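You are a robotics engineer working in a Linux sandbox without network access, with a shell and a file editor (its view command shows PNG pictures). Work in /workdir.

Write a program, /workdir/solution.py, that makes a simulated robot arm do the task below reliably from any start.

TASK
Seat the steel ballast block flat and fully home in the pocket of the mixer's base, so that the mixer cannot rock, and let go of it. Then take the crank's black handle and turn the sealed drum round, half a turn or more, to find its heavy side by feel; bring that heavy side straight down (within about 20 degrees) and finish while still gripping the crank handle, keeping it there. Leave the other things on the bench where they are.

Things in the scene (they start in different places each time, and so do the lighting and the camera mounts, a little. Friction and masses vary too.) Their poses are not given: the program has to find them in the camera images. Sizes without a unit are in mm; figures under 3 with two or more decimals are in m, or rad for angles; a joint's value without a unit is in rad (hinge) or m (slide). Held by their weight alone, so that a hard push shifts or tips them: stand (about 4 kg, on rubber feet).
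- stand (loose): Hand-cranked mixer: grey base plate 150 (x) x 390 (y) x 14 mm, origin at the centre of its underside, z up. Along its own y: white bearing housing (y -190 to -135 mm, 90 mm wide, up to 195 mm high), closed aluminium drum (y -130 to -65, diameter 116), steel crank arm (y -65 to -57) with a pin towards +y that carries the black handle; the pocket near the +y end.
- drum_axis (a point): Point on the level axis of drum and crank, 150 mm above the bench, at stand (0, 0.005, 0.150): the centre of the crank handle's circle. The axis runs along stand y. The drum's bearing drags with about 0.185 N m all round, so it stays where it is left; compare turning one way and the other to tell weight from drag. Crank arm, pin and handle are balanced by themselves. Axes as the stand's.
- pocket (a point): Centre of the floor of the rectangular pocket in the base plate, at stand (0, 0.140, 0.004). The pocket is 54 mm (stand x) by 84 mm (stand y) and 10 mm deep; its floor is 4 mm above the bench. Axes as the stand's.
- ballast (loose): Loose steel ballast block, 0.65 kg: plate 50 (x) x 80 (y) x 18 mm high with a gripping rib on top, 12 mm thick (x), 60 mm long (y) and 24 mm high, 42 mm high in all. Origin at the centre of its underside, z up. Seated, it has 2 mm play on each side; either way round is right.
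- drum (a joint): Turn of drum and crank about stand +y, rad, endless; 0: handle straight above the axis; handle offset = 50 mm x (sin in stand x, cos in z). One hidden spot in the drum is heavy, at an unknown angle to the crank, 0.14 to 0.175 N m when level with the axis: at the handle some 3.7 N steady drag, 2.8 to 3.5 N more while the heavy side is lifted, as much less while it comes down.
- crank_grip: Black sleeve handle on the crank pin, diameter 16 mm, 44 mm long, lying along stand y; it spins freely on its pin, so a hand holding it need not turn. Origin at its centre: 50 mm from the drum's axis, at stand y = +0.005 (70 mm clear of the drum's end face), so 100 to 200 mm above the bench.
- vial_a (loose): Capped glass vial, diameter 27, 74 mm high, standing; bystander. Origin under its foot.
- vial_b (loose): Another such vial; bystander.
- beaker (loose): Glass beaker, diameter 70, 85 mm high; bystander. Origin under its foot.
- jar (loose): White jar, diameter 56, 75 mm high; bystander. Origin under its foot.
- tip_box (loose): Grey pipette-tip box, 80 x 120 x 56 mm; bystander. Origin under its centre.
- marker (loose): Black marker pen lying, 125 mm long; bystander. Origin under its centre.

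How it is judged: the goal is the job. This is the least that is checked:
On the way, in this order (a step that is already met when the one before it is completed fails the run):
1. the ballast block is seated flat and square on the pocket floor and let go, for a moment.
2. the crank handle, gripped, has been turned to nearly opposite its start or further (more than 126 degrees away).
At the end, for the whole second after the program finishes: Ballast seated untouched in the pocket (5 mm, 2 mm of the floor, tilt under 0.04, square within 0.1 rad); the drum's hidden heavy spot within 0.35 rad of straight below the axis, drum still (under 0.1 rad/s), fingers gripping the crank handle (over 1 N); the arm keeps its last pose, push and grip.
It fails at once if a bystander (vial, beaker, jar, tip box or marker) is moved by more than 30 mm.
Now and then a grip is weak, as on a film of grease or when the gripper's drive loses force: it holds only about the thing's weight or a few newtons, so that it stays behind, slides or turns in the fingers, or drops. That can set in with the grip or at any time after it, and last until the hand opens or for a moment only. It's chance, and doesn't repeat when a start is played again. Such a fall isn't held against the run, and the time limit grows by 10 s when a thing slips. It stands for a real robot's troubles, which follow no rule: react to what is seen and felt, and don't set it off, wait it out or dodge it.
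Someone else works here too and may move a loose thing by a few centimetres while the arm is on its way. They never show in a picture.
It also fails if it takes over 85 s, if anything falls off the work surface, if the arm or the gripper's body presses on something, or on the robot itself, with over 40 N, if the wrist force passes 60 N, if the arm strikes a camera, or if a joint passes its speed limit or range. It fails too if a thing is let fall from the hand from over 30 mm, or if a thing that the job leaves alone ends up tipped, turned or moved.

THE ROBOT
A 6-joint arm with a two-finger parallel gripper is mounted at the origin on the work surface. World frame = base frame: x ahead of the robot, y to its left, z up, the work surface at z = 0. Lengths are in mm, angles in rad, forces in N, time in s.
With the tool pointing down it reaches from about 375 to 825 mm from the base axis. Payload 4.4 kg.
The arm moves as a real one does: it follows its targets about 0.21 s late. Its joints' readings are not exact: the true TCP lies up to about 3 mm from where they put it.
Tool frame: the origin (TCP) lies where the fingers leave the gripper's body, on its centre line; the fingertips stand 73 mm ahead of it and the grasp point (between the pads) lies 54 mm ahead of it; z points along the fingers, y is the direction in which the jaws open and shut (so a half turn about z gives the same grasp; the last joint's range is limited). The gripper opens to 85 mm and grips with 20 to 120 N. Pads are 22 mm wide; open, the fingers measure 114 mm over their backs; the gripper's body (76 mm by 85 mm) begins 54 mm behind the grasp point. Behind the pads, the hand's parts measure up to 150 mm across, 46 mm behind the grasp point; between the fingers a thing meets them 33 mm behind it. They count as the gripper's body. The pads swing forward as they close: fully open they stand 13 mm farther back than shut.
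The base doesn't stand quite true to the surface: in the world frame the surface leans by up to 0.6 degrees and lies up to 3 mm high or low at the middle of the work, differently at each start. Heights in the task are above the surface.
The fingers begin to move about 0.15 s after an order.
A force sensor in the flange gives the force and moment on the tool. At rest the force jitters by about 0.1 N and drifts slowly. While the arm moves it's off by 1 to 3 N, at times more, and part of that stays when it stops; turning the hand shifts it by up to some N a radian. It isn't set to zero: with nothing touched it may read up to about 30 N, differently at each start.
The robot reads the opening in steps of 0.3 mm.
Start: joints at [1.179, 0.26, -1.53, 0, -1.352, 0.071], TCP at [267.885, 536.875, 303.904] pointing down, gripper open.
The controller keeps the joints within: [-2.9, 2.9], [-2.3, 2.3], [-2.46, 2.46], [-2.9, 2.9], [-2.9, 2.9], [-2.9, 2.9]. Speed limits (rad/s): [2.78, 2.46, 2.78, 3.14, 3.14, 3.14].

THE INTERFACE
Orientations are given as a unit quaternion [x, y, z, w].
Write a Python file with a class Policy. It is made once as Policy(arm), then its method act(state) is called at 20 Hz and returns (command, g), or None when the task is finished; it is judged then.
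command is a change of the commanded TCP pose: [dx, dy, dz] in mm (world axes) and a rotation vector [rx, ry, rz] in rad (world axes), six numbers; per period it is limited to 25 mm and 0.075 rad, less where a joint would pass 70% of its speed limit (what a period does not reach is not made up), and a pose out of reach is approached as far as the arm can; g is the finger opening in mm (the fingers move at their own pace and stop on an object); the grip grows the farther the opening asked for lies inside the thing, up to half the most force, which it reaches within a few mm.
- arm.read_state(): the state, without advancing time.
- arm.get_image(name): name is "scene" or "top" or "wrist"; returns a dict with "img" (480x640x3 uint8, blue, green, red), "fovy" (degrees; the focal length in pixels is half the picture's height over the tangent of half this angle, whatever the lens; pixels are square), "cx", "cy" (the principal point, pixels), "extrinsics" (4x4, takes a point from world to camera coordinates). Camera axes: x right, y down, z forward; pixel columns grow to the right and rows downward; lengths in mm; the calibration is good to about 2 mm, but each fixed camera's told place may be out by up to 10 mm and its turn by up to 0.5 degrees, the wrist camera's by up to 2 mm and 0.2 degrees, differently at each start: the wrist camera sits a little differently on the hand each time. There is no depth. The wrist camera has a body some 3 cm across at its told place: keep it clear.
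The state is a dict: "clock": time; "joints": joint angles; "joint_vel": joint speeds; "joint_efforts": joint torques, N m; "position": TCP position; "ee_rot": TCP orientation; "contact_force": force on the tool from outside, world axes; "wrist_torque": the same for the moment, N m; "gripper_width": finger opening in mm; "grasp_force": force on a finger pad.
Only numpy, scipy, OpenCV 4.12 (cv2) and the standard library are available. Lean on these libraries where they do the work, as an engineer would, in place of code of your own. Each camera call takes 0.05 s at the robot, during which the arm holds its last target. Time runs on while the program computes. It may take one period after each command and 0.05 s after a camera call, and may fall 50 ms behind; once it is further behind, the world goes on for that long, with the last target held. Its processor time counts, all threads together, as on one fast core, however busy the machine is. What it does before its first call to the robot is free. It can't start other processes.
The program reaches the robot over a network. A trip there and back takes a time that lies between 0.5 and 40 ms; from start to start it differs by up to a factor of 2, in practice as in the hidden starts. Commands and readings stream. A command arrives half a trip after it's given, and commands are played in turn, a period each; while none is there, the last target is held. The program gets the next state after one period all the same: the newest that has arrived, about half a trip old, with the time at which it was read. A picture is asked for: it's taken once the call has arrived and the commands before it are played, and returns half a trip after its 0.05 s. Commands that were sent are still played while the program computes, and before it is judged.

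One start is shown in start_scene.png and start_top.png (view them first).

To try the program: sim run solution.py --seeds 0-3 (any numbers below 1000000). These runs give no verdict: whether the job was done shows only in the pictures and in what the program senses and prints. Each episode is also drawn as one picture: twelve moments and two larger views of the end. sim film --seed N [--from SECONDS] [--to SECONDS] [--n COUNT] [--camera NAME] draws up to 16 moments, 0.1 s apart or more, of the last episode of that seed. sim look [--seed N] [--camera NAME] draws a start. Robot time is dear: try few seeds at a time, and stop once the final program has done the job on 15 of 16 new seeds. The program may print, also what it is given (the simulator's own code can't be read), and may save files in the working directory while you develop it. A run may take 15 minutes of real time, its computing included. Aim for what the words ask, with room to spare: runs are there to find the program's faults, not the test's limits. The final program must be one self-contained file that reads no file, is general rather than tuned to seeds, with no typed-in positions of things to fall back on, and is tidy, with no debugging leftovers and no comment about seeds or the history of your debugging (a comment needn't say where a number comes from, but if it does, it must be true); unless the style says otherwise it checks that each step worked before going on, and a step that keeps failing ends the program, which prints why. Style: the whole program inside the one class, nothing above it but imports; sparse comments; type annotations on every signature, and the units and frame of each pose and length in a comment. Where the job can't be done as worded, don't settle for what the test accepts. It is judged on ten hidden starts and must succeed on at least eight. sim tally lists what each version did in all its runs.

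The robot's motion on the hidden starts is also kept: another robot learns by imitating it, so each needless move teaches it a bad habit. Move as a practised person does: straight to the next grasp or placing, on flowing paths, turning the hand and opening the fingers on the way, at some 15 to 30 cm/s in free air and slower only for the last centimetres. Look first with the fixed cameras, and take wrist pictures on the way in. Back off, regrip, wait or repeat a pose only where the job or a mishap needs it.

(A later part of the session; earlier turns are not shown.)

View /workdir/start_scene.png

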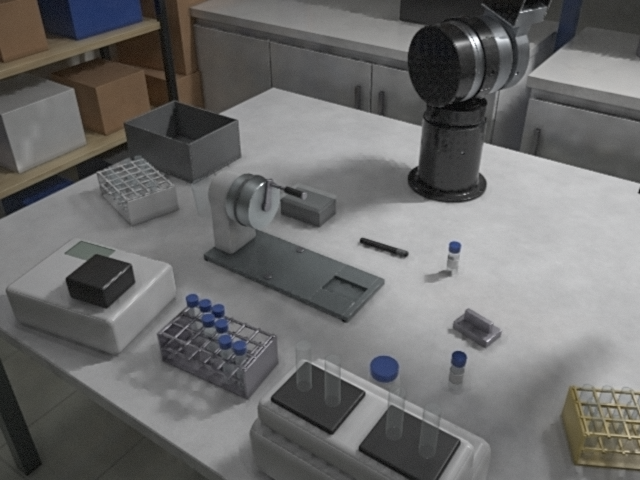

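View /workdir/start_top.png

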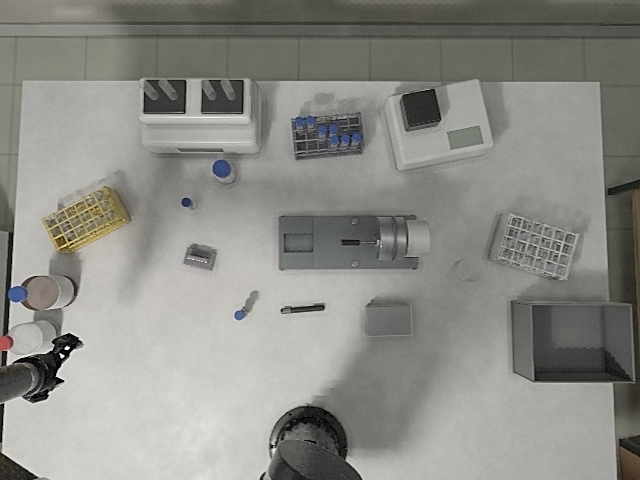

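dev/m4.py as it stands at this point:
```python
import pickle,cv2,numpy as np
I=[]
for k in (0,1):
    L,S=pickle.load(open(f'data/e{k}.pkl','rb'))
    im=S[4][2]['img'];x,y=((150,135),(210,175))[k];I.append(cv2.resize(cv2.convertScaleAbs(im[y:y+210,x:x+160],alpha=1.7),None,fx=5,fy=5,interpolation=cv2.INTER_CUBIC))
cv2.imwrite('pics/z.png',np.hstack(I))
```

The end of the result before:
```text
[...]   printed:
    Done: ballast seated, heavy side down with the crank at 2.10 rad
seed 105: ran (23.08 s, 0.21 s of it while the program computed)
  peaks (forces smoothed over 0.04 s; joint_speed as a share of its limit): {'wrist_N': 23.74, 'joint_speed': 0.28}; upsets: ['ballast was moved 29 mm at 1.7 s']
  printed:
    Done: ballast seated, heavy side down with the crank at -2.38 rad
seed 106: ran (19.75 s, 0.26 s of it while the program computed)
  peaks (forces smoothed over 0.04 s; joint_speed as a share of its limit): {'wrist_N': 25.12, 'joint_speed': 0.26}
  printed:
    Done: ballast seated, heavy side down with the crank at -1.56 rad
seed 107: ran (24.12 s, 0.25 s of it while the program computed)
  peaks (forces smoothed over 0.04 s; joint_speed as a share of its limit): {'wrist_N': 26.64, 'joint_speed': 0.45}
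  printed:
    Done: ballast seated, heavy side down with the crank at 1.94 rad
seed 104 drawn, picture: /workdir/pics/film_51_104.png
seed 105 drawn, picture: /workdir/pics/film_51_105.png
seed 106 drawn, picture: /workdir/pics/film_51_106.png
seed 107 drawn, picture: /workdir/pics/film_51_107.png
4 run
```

```bash
cd /workdir && cat > dev/ends.py <<'E'
import cv2,numpy as np,sys,glob
I=[]
for s in sys.argv[1:]:
    f=sorted(glob.glob(f'pics/film_*_{s}.png'),key=lambda x:int(x.split('_')[1]))[-1];o=cv2.resize(cv2.imread(f),None,fx=.8,fy=.8,interpolation=cv2.INTER_AREA);cv2.putText(o,s,(380,570),0,1,(0,0,255),2);I.append(o)
cv2.imwrite('pics/z.png',np.vstack([np.hstack(I[r:r+2]) for r in range(0,len(I),2)]))
E
python3 dev/ends.py 104 105 106 107
```

View /workdir/pics/z.png

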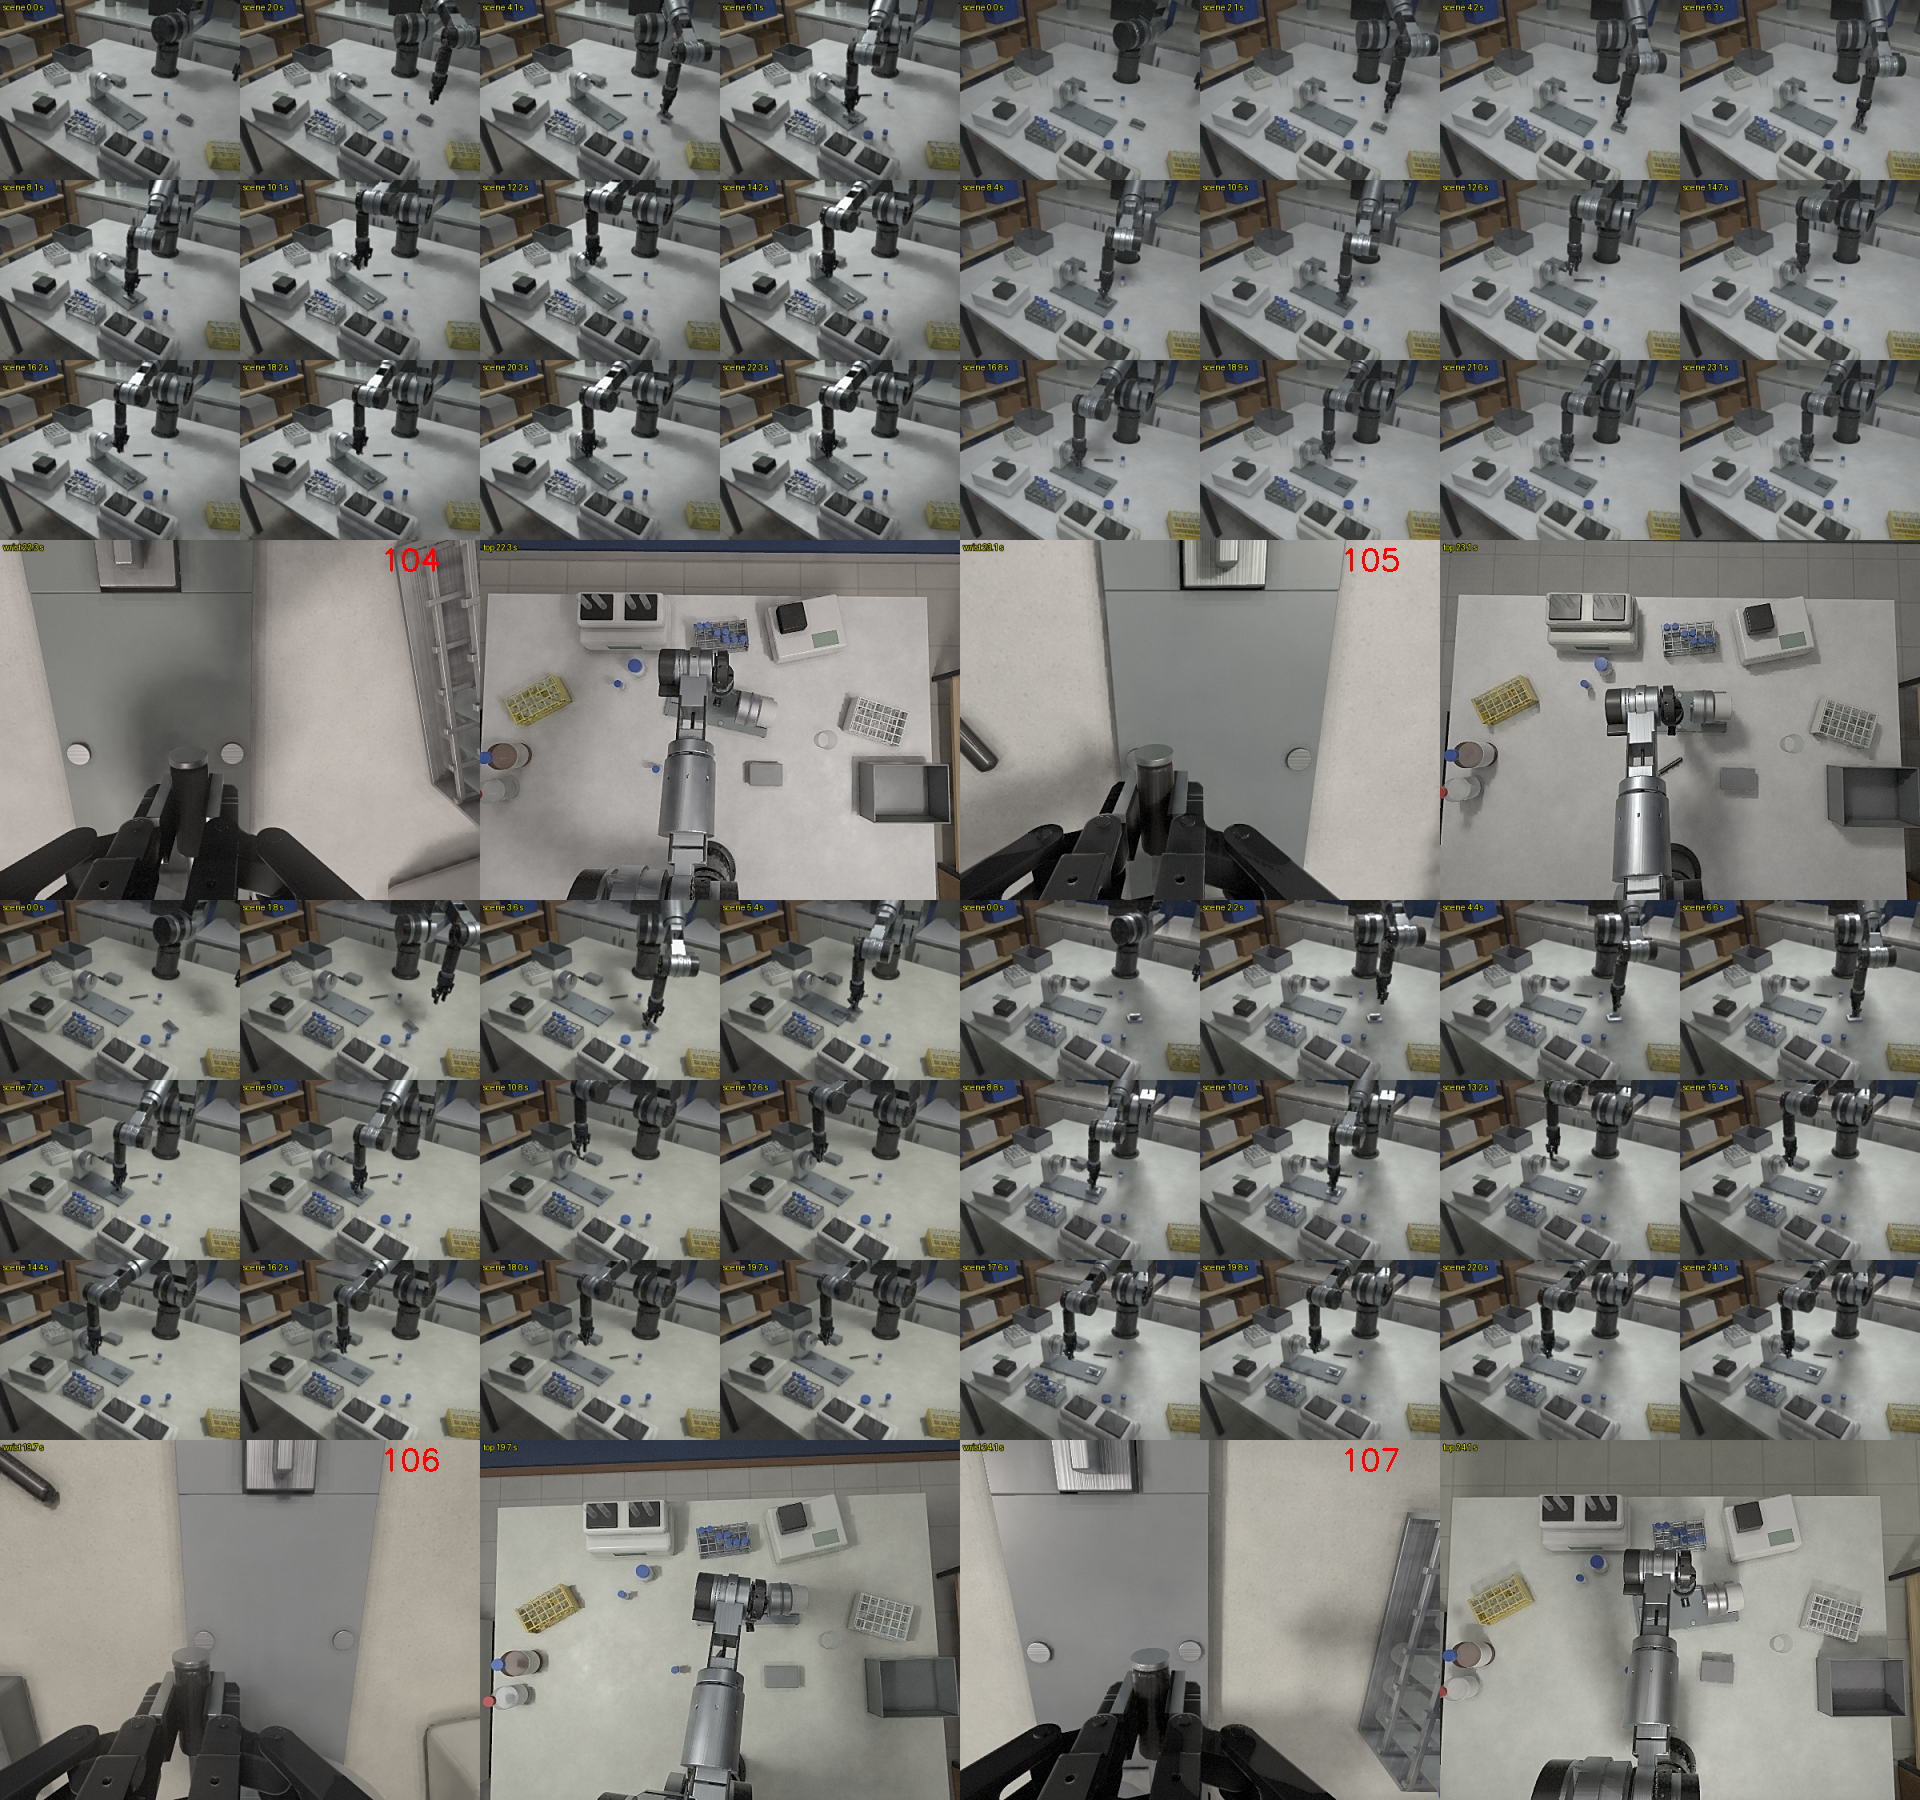

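```bash
cd /workdir && sim film --seed 105 --from 2.4 --to 6.9 --n 16 --camera wrist; sim film --seed 107 --from 2.4 --to 6.9 --n 16 --camera wrist; python3 -c "
import cv2,glob,numpy as np
cv2.imwrite('pics/z.png',np.vstack([cv2.imread(sorted(glob.glob(f'pics/part_*_{s}.png'))[-1]) for s in (105,107)]))"
```

View /workdir/pics/z.png

```text
picture: /workdir/pics/part_2_105.png
picture: /workdir/pics/part_3_107.png
```

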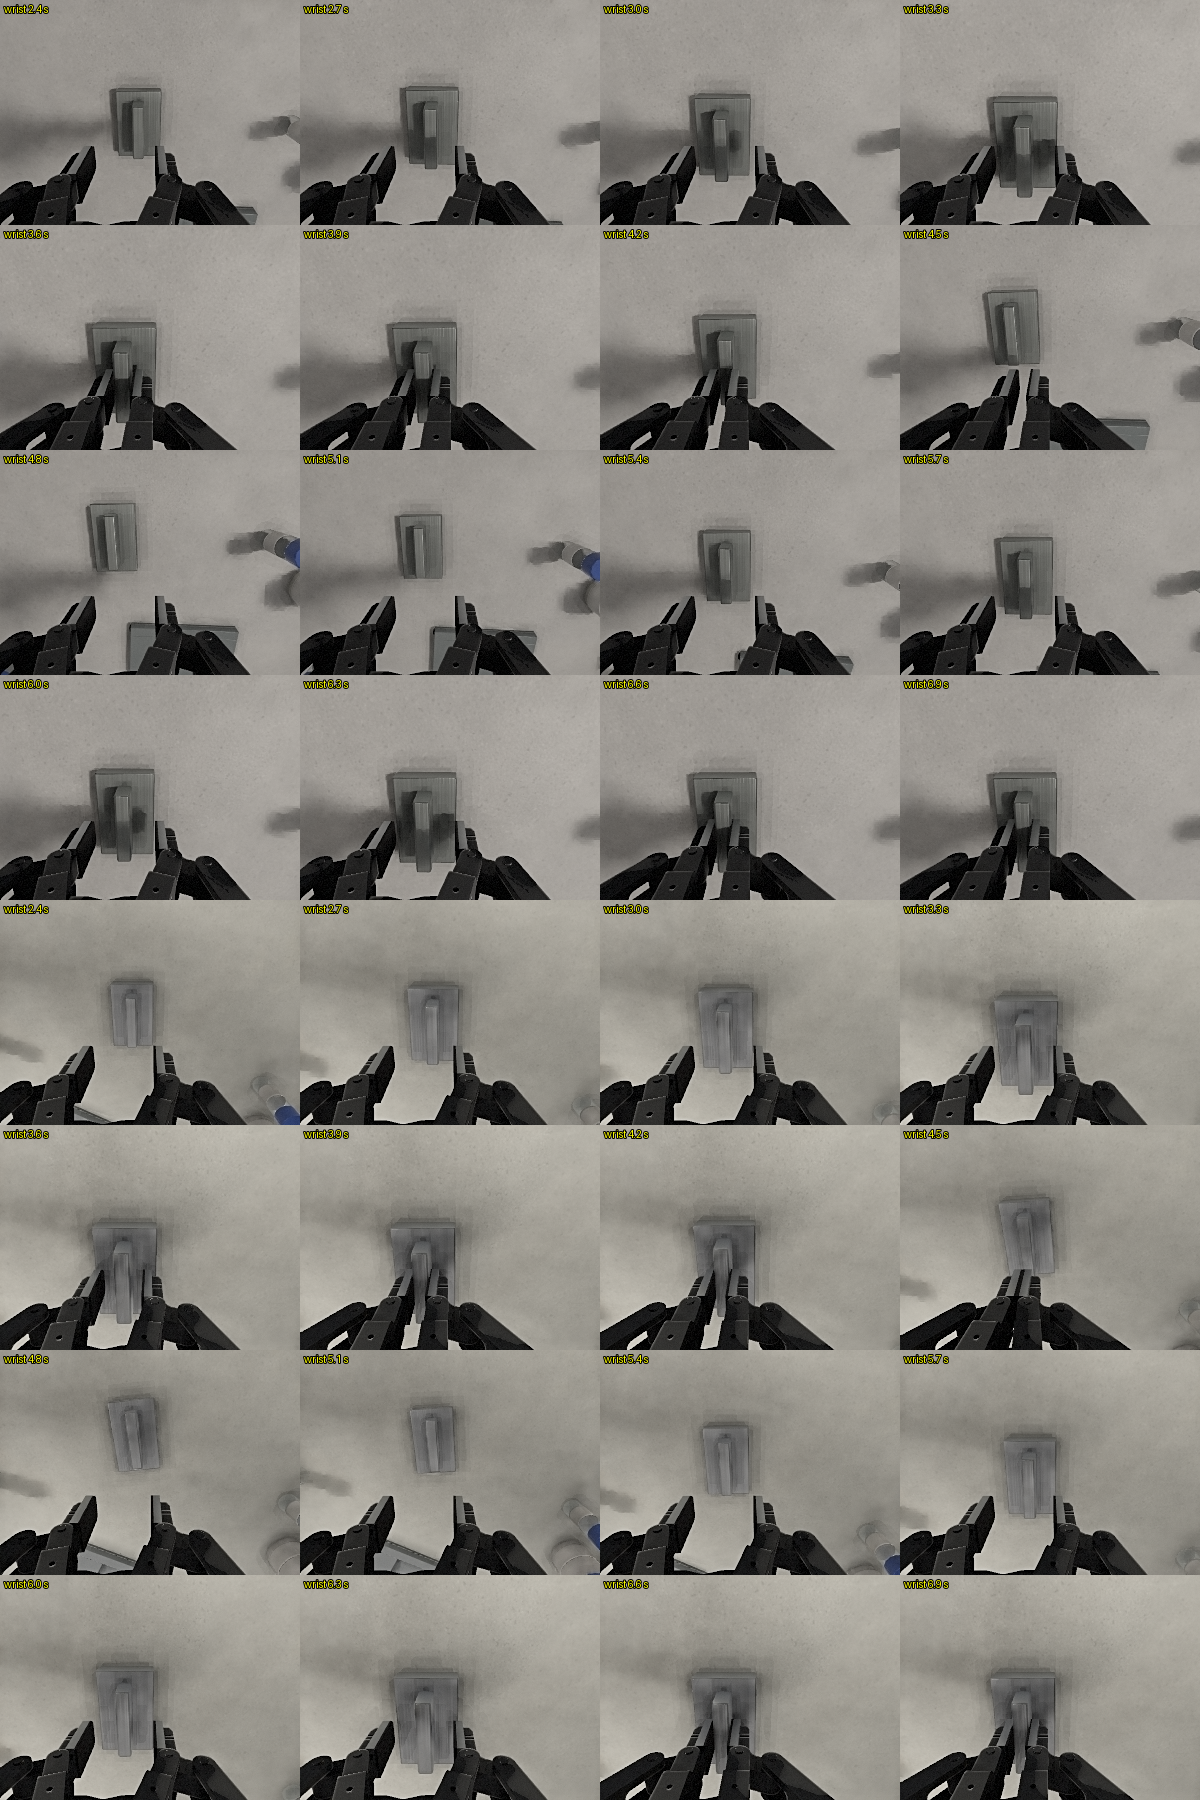

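```bash
cd /workdir && sim run solution.py --seeds 108-111; python3 dev/ends.py 108 109 110 111
```

View /workdir/pics/z.png

```text
seed 108: ran (20.54 s, 0.25 s of it while the program computed)
  peaks (forces smoothed over 0.04 s; joint_speed as a share of its limit): {'wrist_N': 29.48, 'joint_speed': 0.43}; upsets: ['ballast was moved 27 mm at 1.5 s']
  printed:
    Done: ballast seated, heavy side down with the crank at 2.69 rad
seed 109: ran (21.79 s, 0.23 s of it while the program computed)
  peaks (forces smoothed over 0.04 s; joint_speed as a share of its limit): {'wrist_N': 25.57, 'joint_speed': 0.26}
  printed:
    Done: ballast seated, heavy side down with the crank at 1.44 rad
seed 110: ran (20.84 s, 0.24 s of it while the program computed)
  peaks (forces smoothed over 0.04 s; joint_speed as a share of its limit): {'wrist_N': 24.06, 'joint_speed': 0.4}
  printed:
    Done: ballast seated, heavy side down with the crank at -2.92 rad
seed 111: ran (19.23 s, 0.23 s of it while the program computed)
  peaks (forces smoothed over 0.04 s; joint_speed as a share of its limit): {'wrist_N': 32.66, 'joint_speed': 0.43}
  printed:
    Done: ballast seated, heavy side down with the crank at -2.10 rad
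seed 108 drawn, picture: /workdir/pics/film_55_108.png
seed 109 drawn, picture: /workdir/pics/film_55_109.png
seed 110 drawn, picture: /workdir/pics/film_55_110.png
seed 111 drawn, picture: /workdir/pics/film_55_111.png
4 run
```

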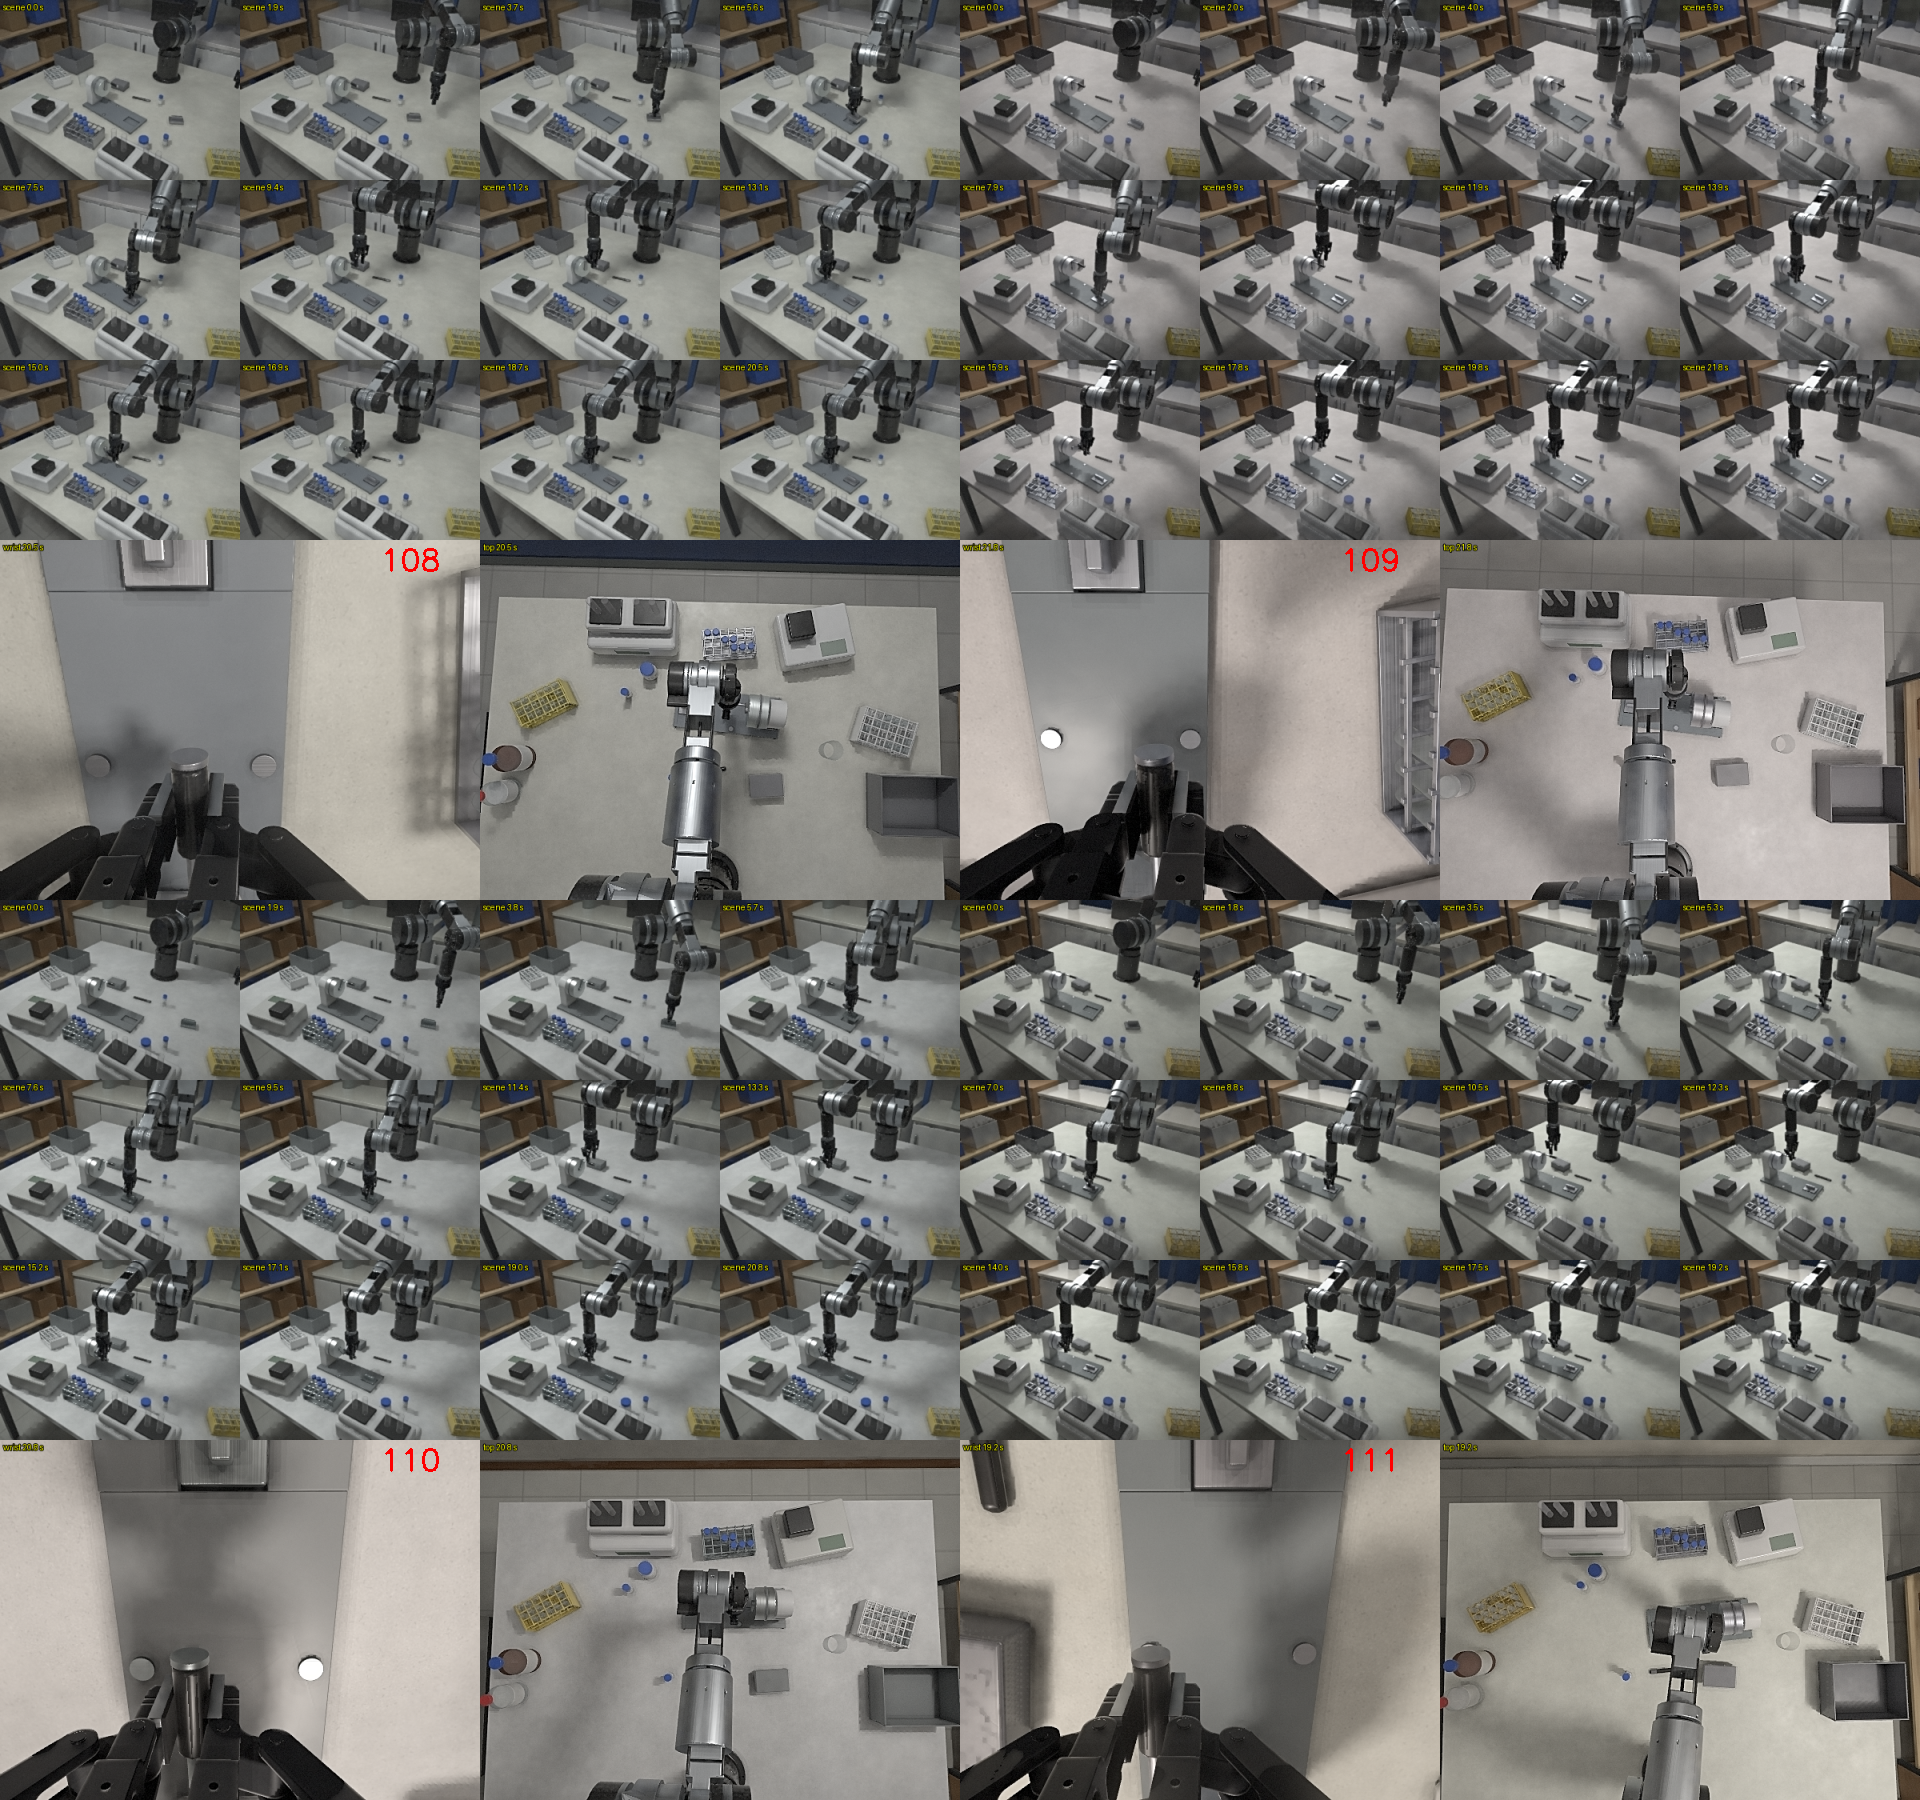

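```bash
cd /workdir && sim run solution.py --seeds 112-115; python3 dev/ends.py 112 113 114 115
```

View /workdir/pics/z.png

```text
seed 112: ran (20.63 s, 0.24 s of it while the program computed)
  peaks (forces smoothed over 0.04 s; joint_speed as a share of its limit): {'wrist_N': 28.68, 'joint_speed': 0.2}
  printed:
    Done: ballast seated, heavy side down with the crank at 2.35 rad
seed 113: ran (20.97 s, 0.23 s of it while the program computed)
  peaks (forces smoothed over 0.04 s; joint_speed as a share of its limit): {'wrist_N': 33.46, 'joint_speed': 0.28}
  printed:
    Done: ballast seated, heavy side down with the crank at 2.39 rad
seed 114: ran (20.35 s, 0.24 s of it while the program computed)
  peaks (forces smoothed over 0.04 s; joint_speed as a share of its limit): {'wrist_N': 26.65, 'joint_speed': 0.28}
  printed:
    Done: ballast seated, heavy side down with the crank at -1.82 rad
seed 115: ran (19.47 s, 0.23 s of it while the program computed)
  peaks (forces smoothed over 0.04 s; joint_speed as a share of its limit): {'wrist_N': 29.77, 'joint_speed': 0.26}
  printed:
    Done: ballast seated, heavy side down with the crank at -2.85 rad
seed 112 drawn, picture: /workdir/pics/film_59_112.png
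seed 113 drawn, picture: /workdir/pics/film_59_113.png
seed 114 drawn, picture: /workdir/pics/film_59_114.png
seed 115 drawn, picture: /workdir/pics/film_59_115.png
4 run
```

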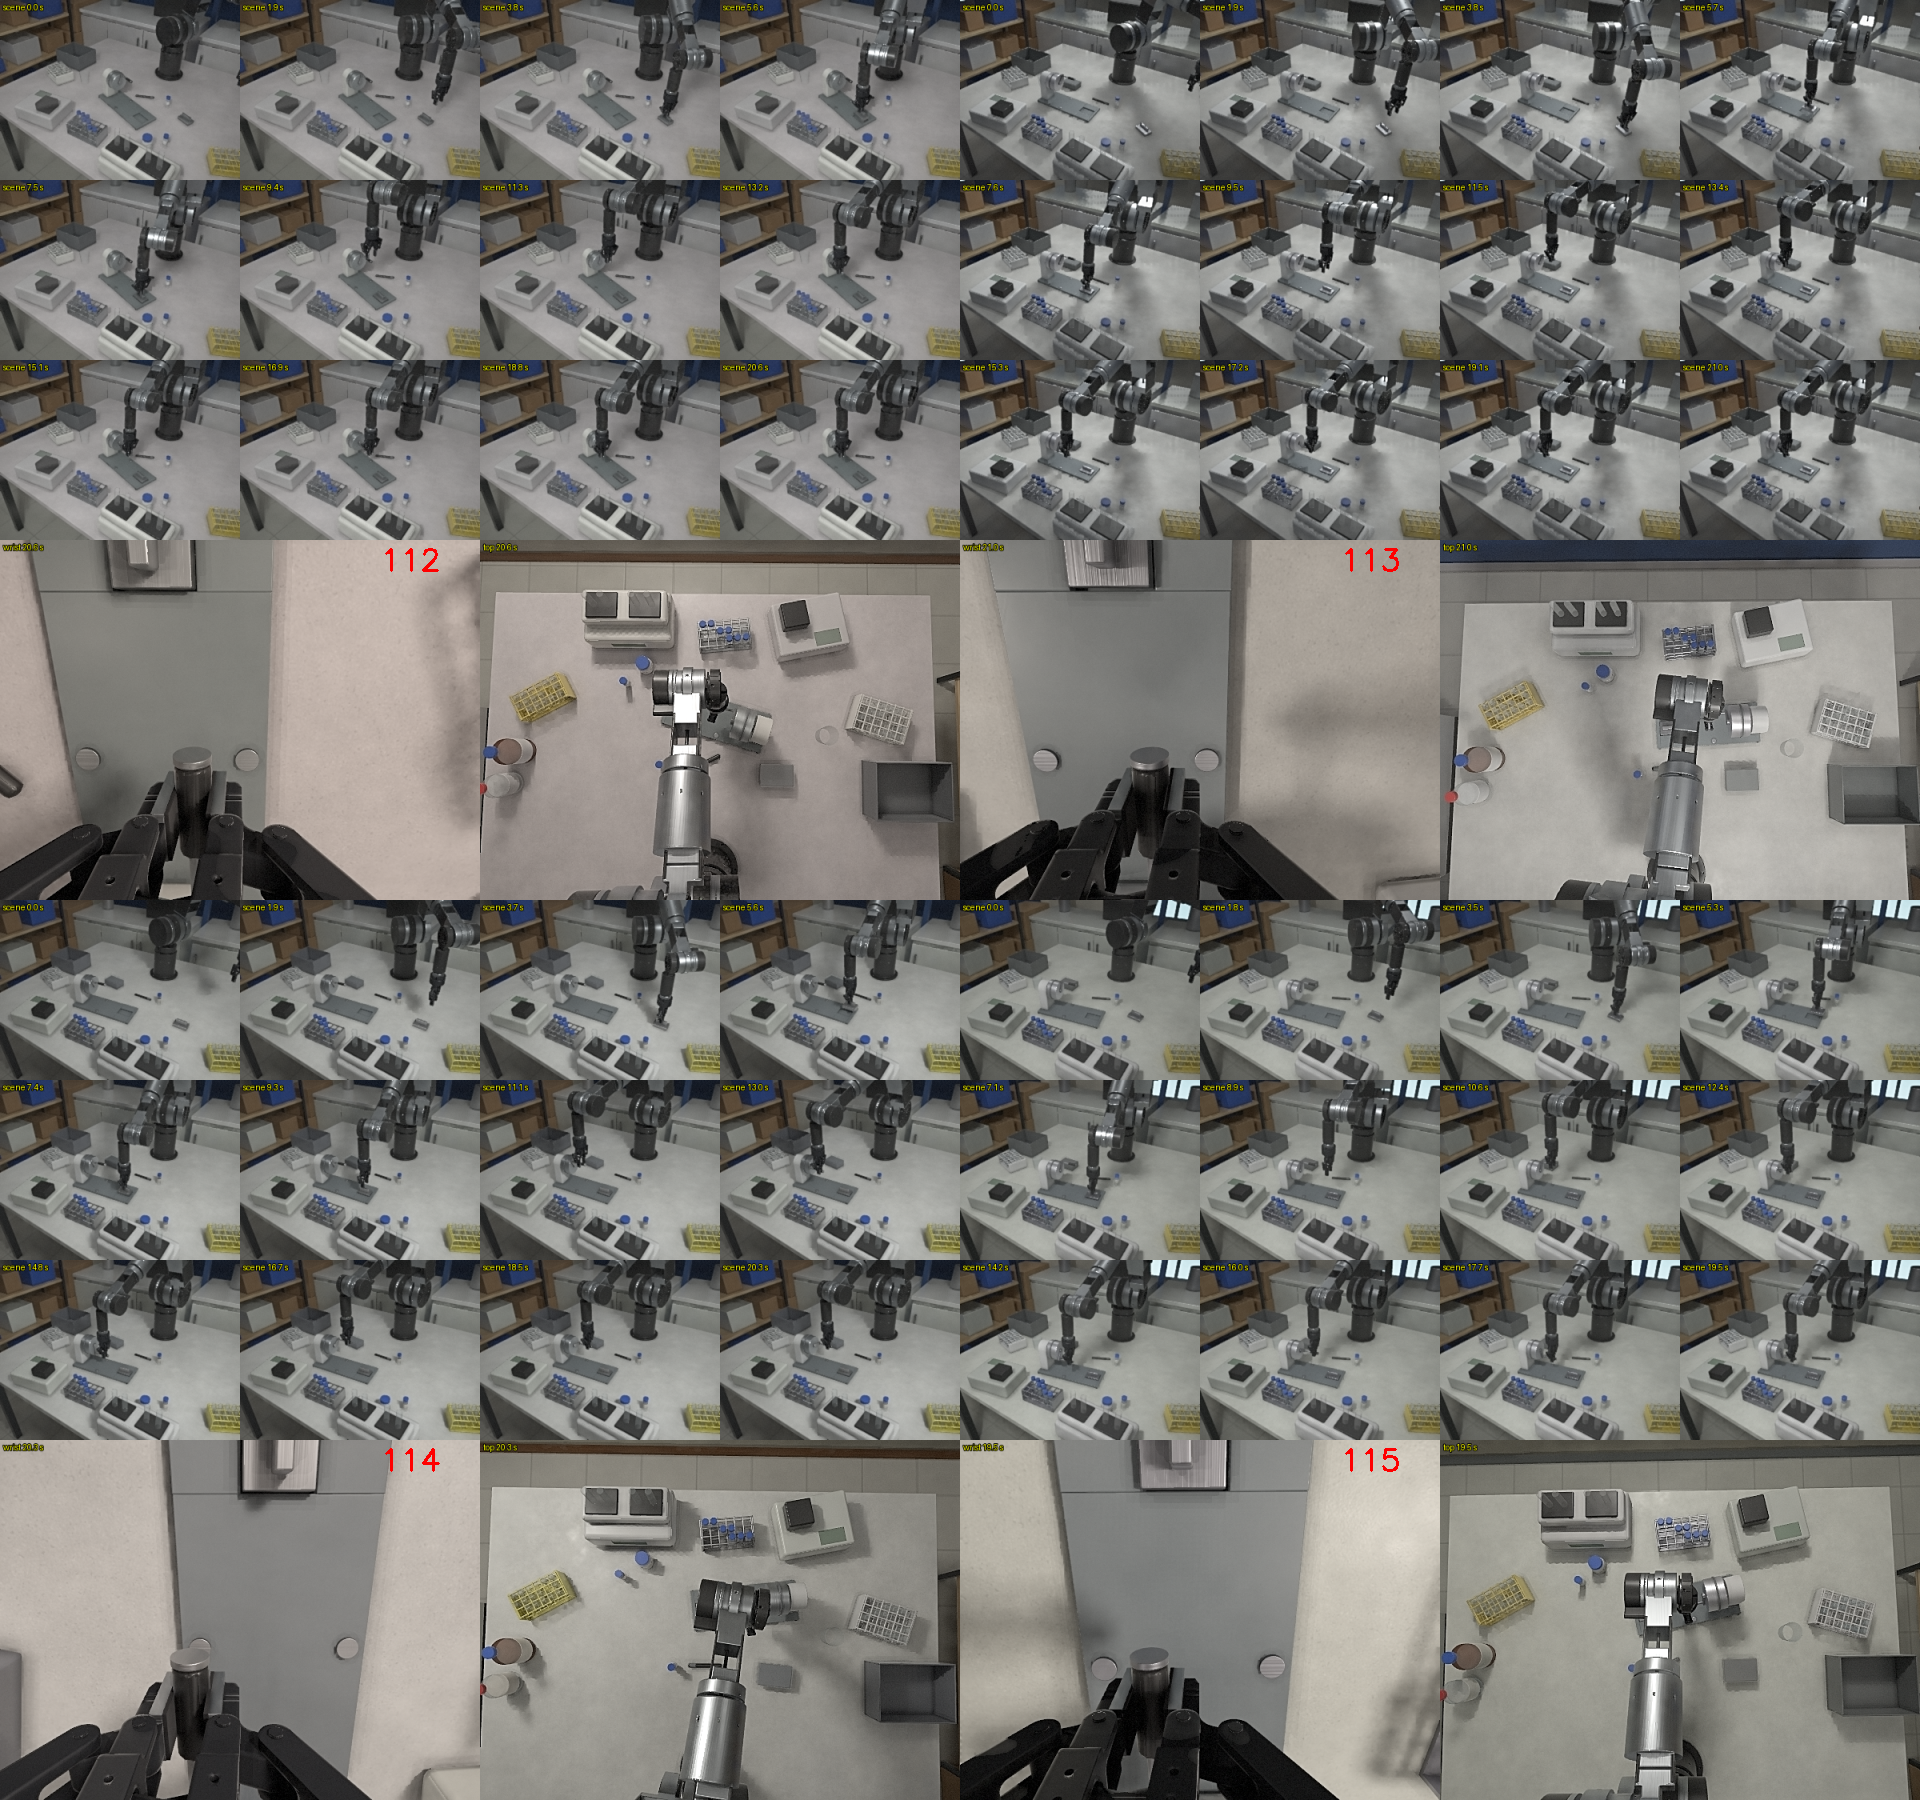

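```bash
cd /workdir && sim run solution.py --seeds 116-119; python3 dev/ends.py 116 117 118 119; md5sum solution.py; sim tally
```

View /workdir/pics/z.png

```text
seed 116: ran (20.84 s, 0.29 s of it while the program computed)
  peaks (forces smoothed over 0.04 s; joint_speed as a share of its limit): {'wrist_N': 33.73, 'joint_speed': 0.31}
  printed:
    Done: ballast seated, heavy side down with the crank at -3.02 rad
seed 117: ran (20.7 s, 0.25 s of it while the program computed)
  peaks (forces smoothed over 0.04 s; joint_speed as a share of its limit): {'wrist_N': 29.89, 'joint_speed': 0.23}; upsets: ['ballast was moved 29 mm at 1.4 s']
  printed:
    Done: ballast seated, heavy side down with the crank at 2.96 rad
seed 118: ran (21.48 s, 0.24 s of it while the program computed)
  peaks (forces smoothed over 0.04 s; joint_speed as a share of its limit): {'wrist_N': 27.62, 'joint_speed': 0.44}; upsets: ['ballast was moved 15 mm at 1.5 s']
  printed:
    Done: ballast seated, heavy side down with the crank at 1.76 rad
seed 119: ran (22.55 s, 0.28 s of it while the program computed)
  peaks (forces smoothed over 0.04 s; joint_speed as a share of its limit): {'wrist_N': 31.78, 'joint_speed': 0.31}; upsets: ['ballast was moved 27 mm at 1.8 s']
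  printed:
    Done: ballast seated, heavy side down with the crank at 1.44 rad
seed 116 drawn, picture: /workdir/pics/film_63_116.png
seed 117 drawn, picture: /workdir/pics/film_63_117.png
seed 118 drawn, picture: /workdir/pics/film_63_118.png
seed 119 drawn, picture: /workdir/pics/film_63_119.png
4 run
3233651cd72223b010a36546e0c10f69  solution.py
versions 1-11: 25 runs
version 12, dev/logged.py: 4 runs, on seeds 7-10; peak wrist force 34 N, highest fall 0 mm, largest shift of a thing to be left alone 0 mm
version 13, dev/logged.py: 1 runs, on seeds 10; peak wrist force 30 N, highest fall 0 mm, largest shift of a thing to be left alone 0 mm
version 14, dev/logged.py: 1 runs, on seeds 10; peak wrist force 33 N, highest fall 0 mm, largest shift of a thing to be left alone 0 mm
version 15, dev/logged.py: 1 runs, on seeds 9; peak wrist force 46 N, highest fall 0 mm, largest shift of a thing to be left alone 0 mm
version 16, dev/logged.py: 1 runs, on seeds 9; peak wrist force 26 N, highest fall 0 mm, largest shift of a thing to be left alone 0 mm
version 17, dev/logged.py: 6 runs, on seeds 20-25; peak wrist force 33 N, highest fall 0 mm, largest shift of a thing to be left alone 0 mm
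version 18, dev/logged.py: 1 runs, on seeds 30; peak wrist force 38 N, highest fall 0 mm, largest shift of a thing to be left alone 0 mm
version 19, dev/logged.py: 1 runs, on seeds 31; peak wrist force 24 N, highest fall 6 mm, largest shift of a thing to be left alone 0 mm
version 20, dev/logged.py: 1 runs, on seeds 32; peak wrist force 28 N, highest fall 0 mm, largest shift of a thing to be left alone 0 mm
version 21, solution.py: 4 runs, on seeds 100-103; peak wrist force 34 N, highest fall 0 mm, largest shift of a thing to be left alone 0 mm
version 22, dev/logged.py: 1 runs, on seeds 103; peak wrist force 30 N, highest fall 0 mm, largest shift of a thing to be left alone 0 mm
version 23, solution.py as it stands: 16 runs, on seeds 104-119; peak wrist force 34 N, highest fall 0 mm, largest shift of a thing to be left alone 0 mm
```

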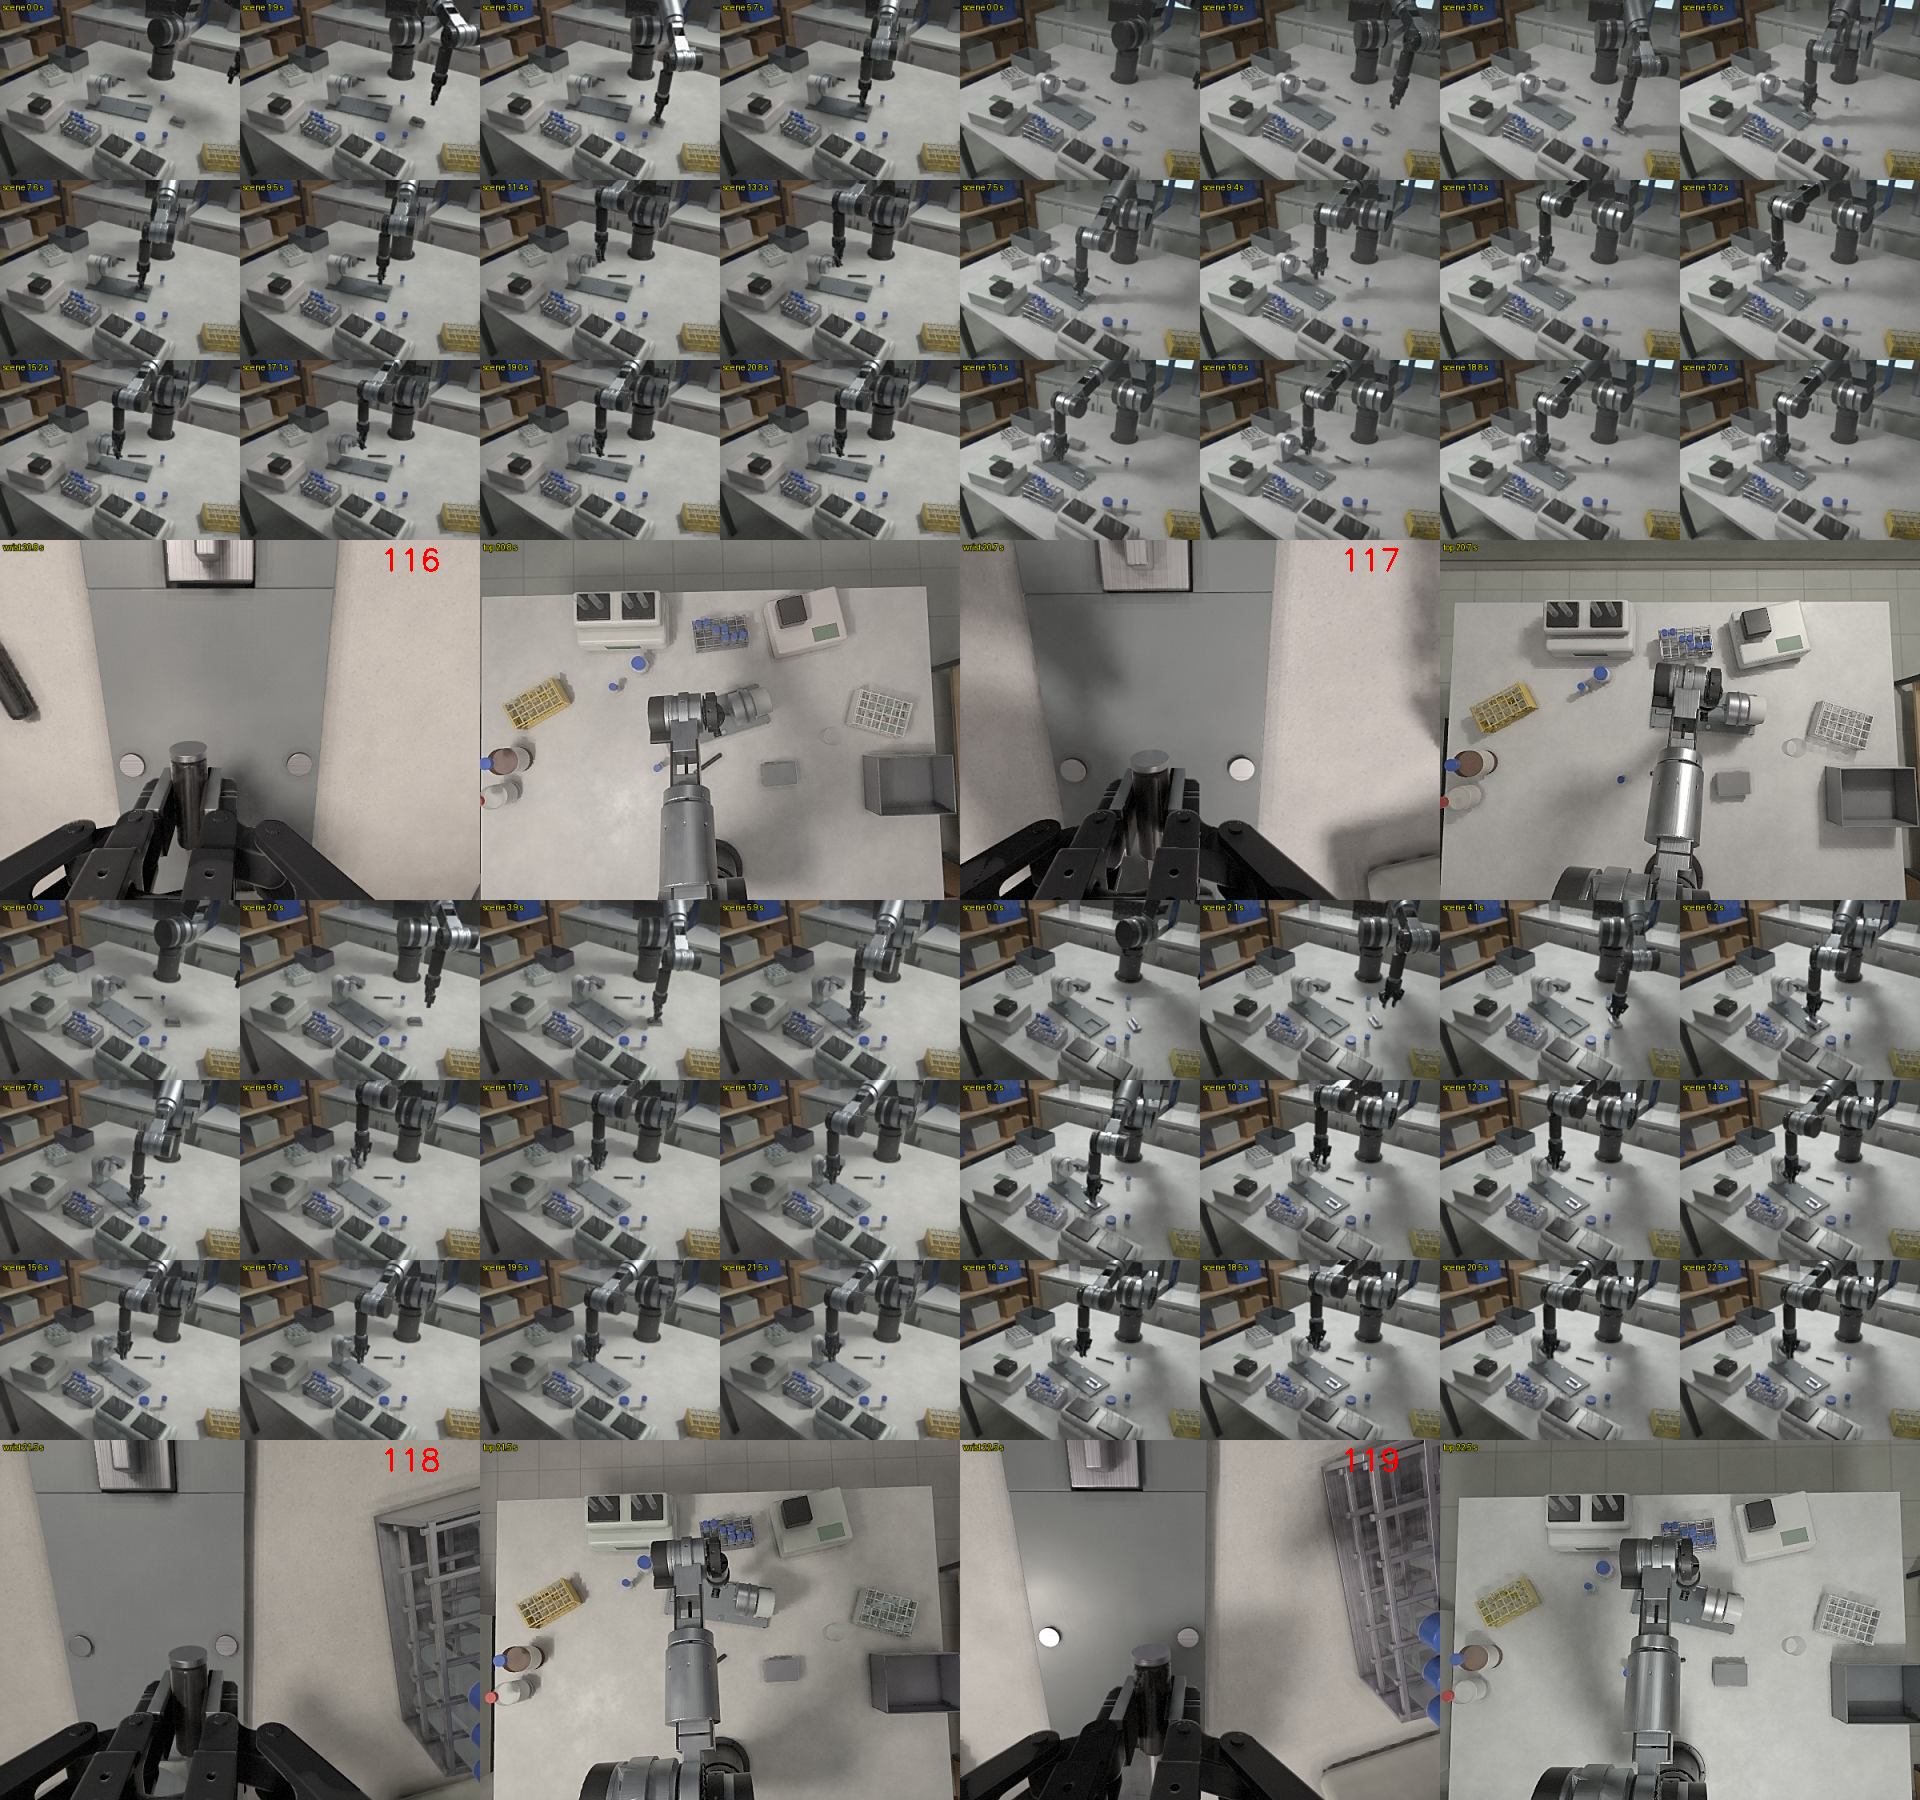

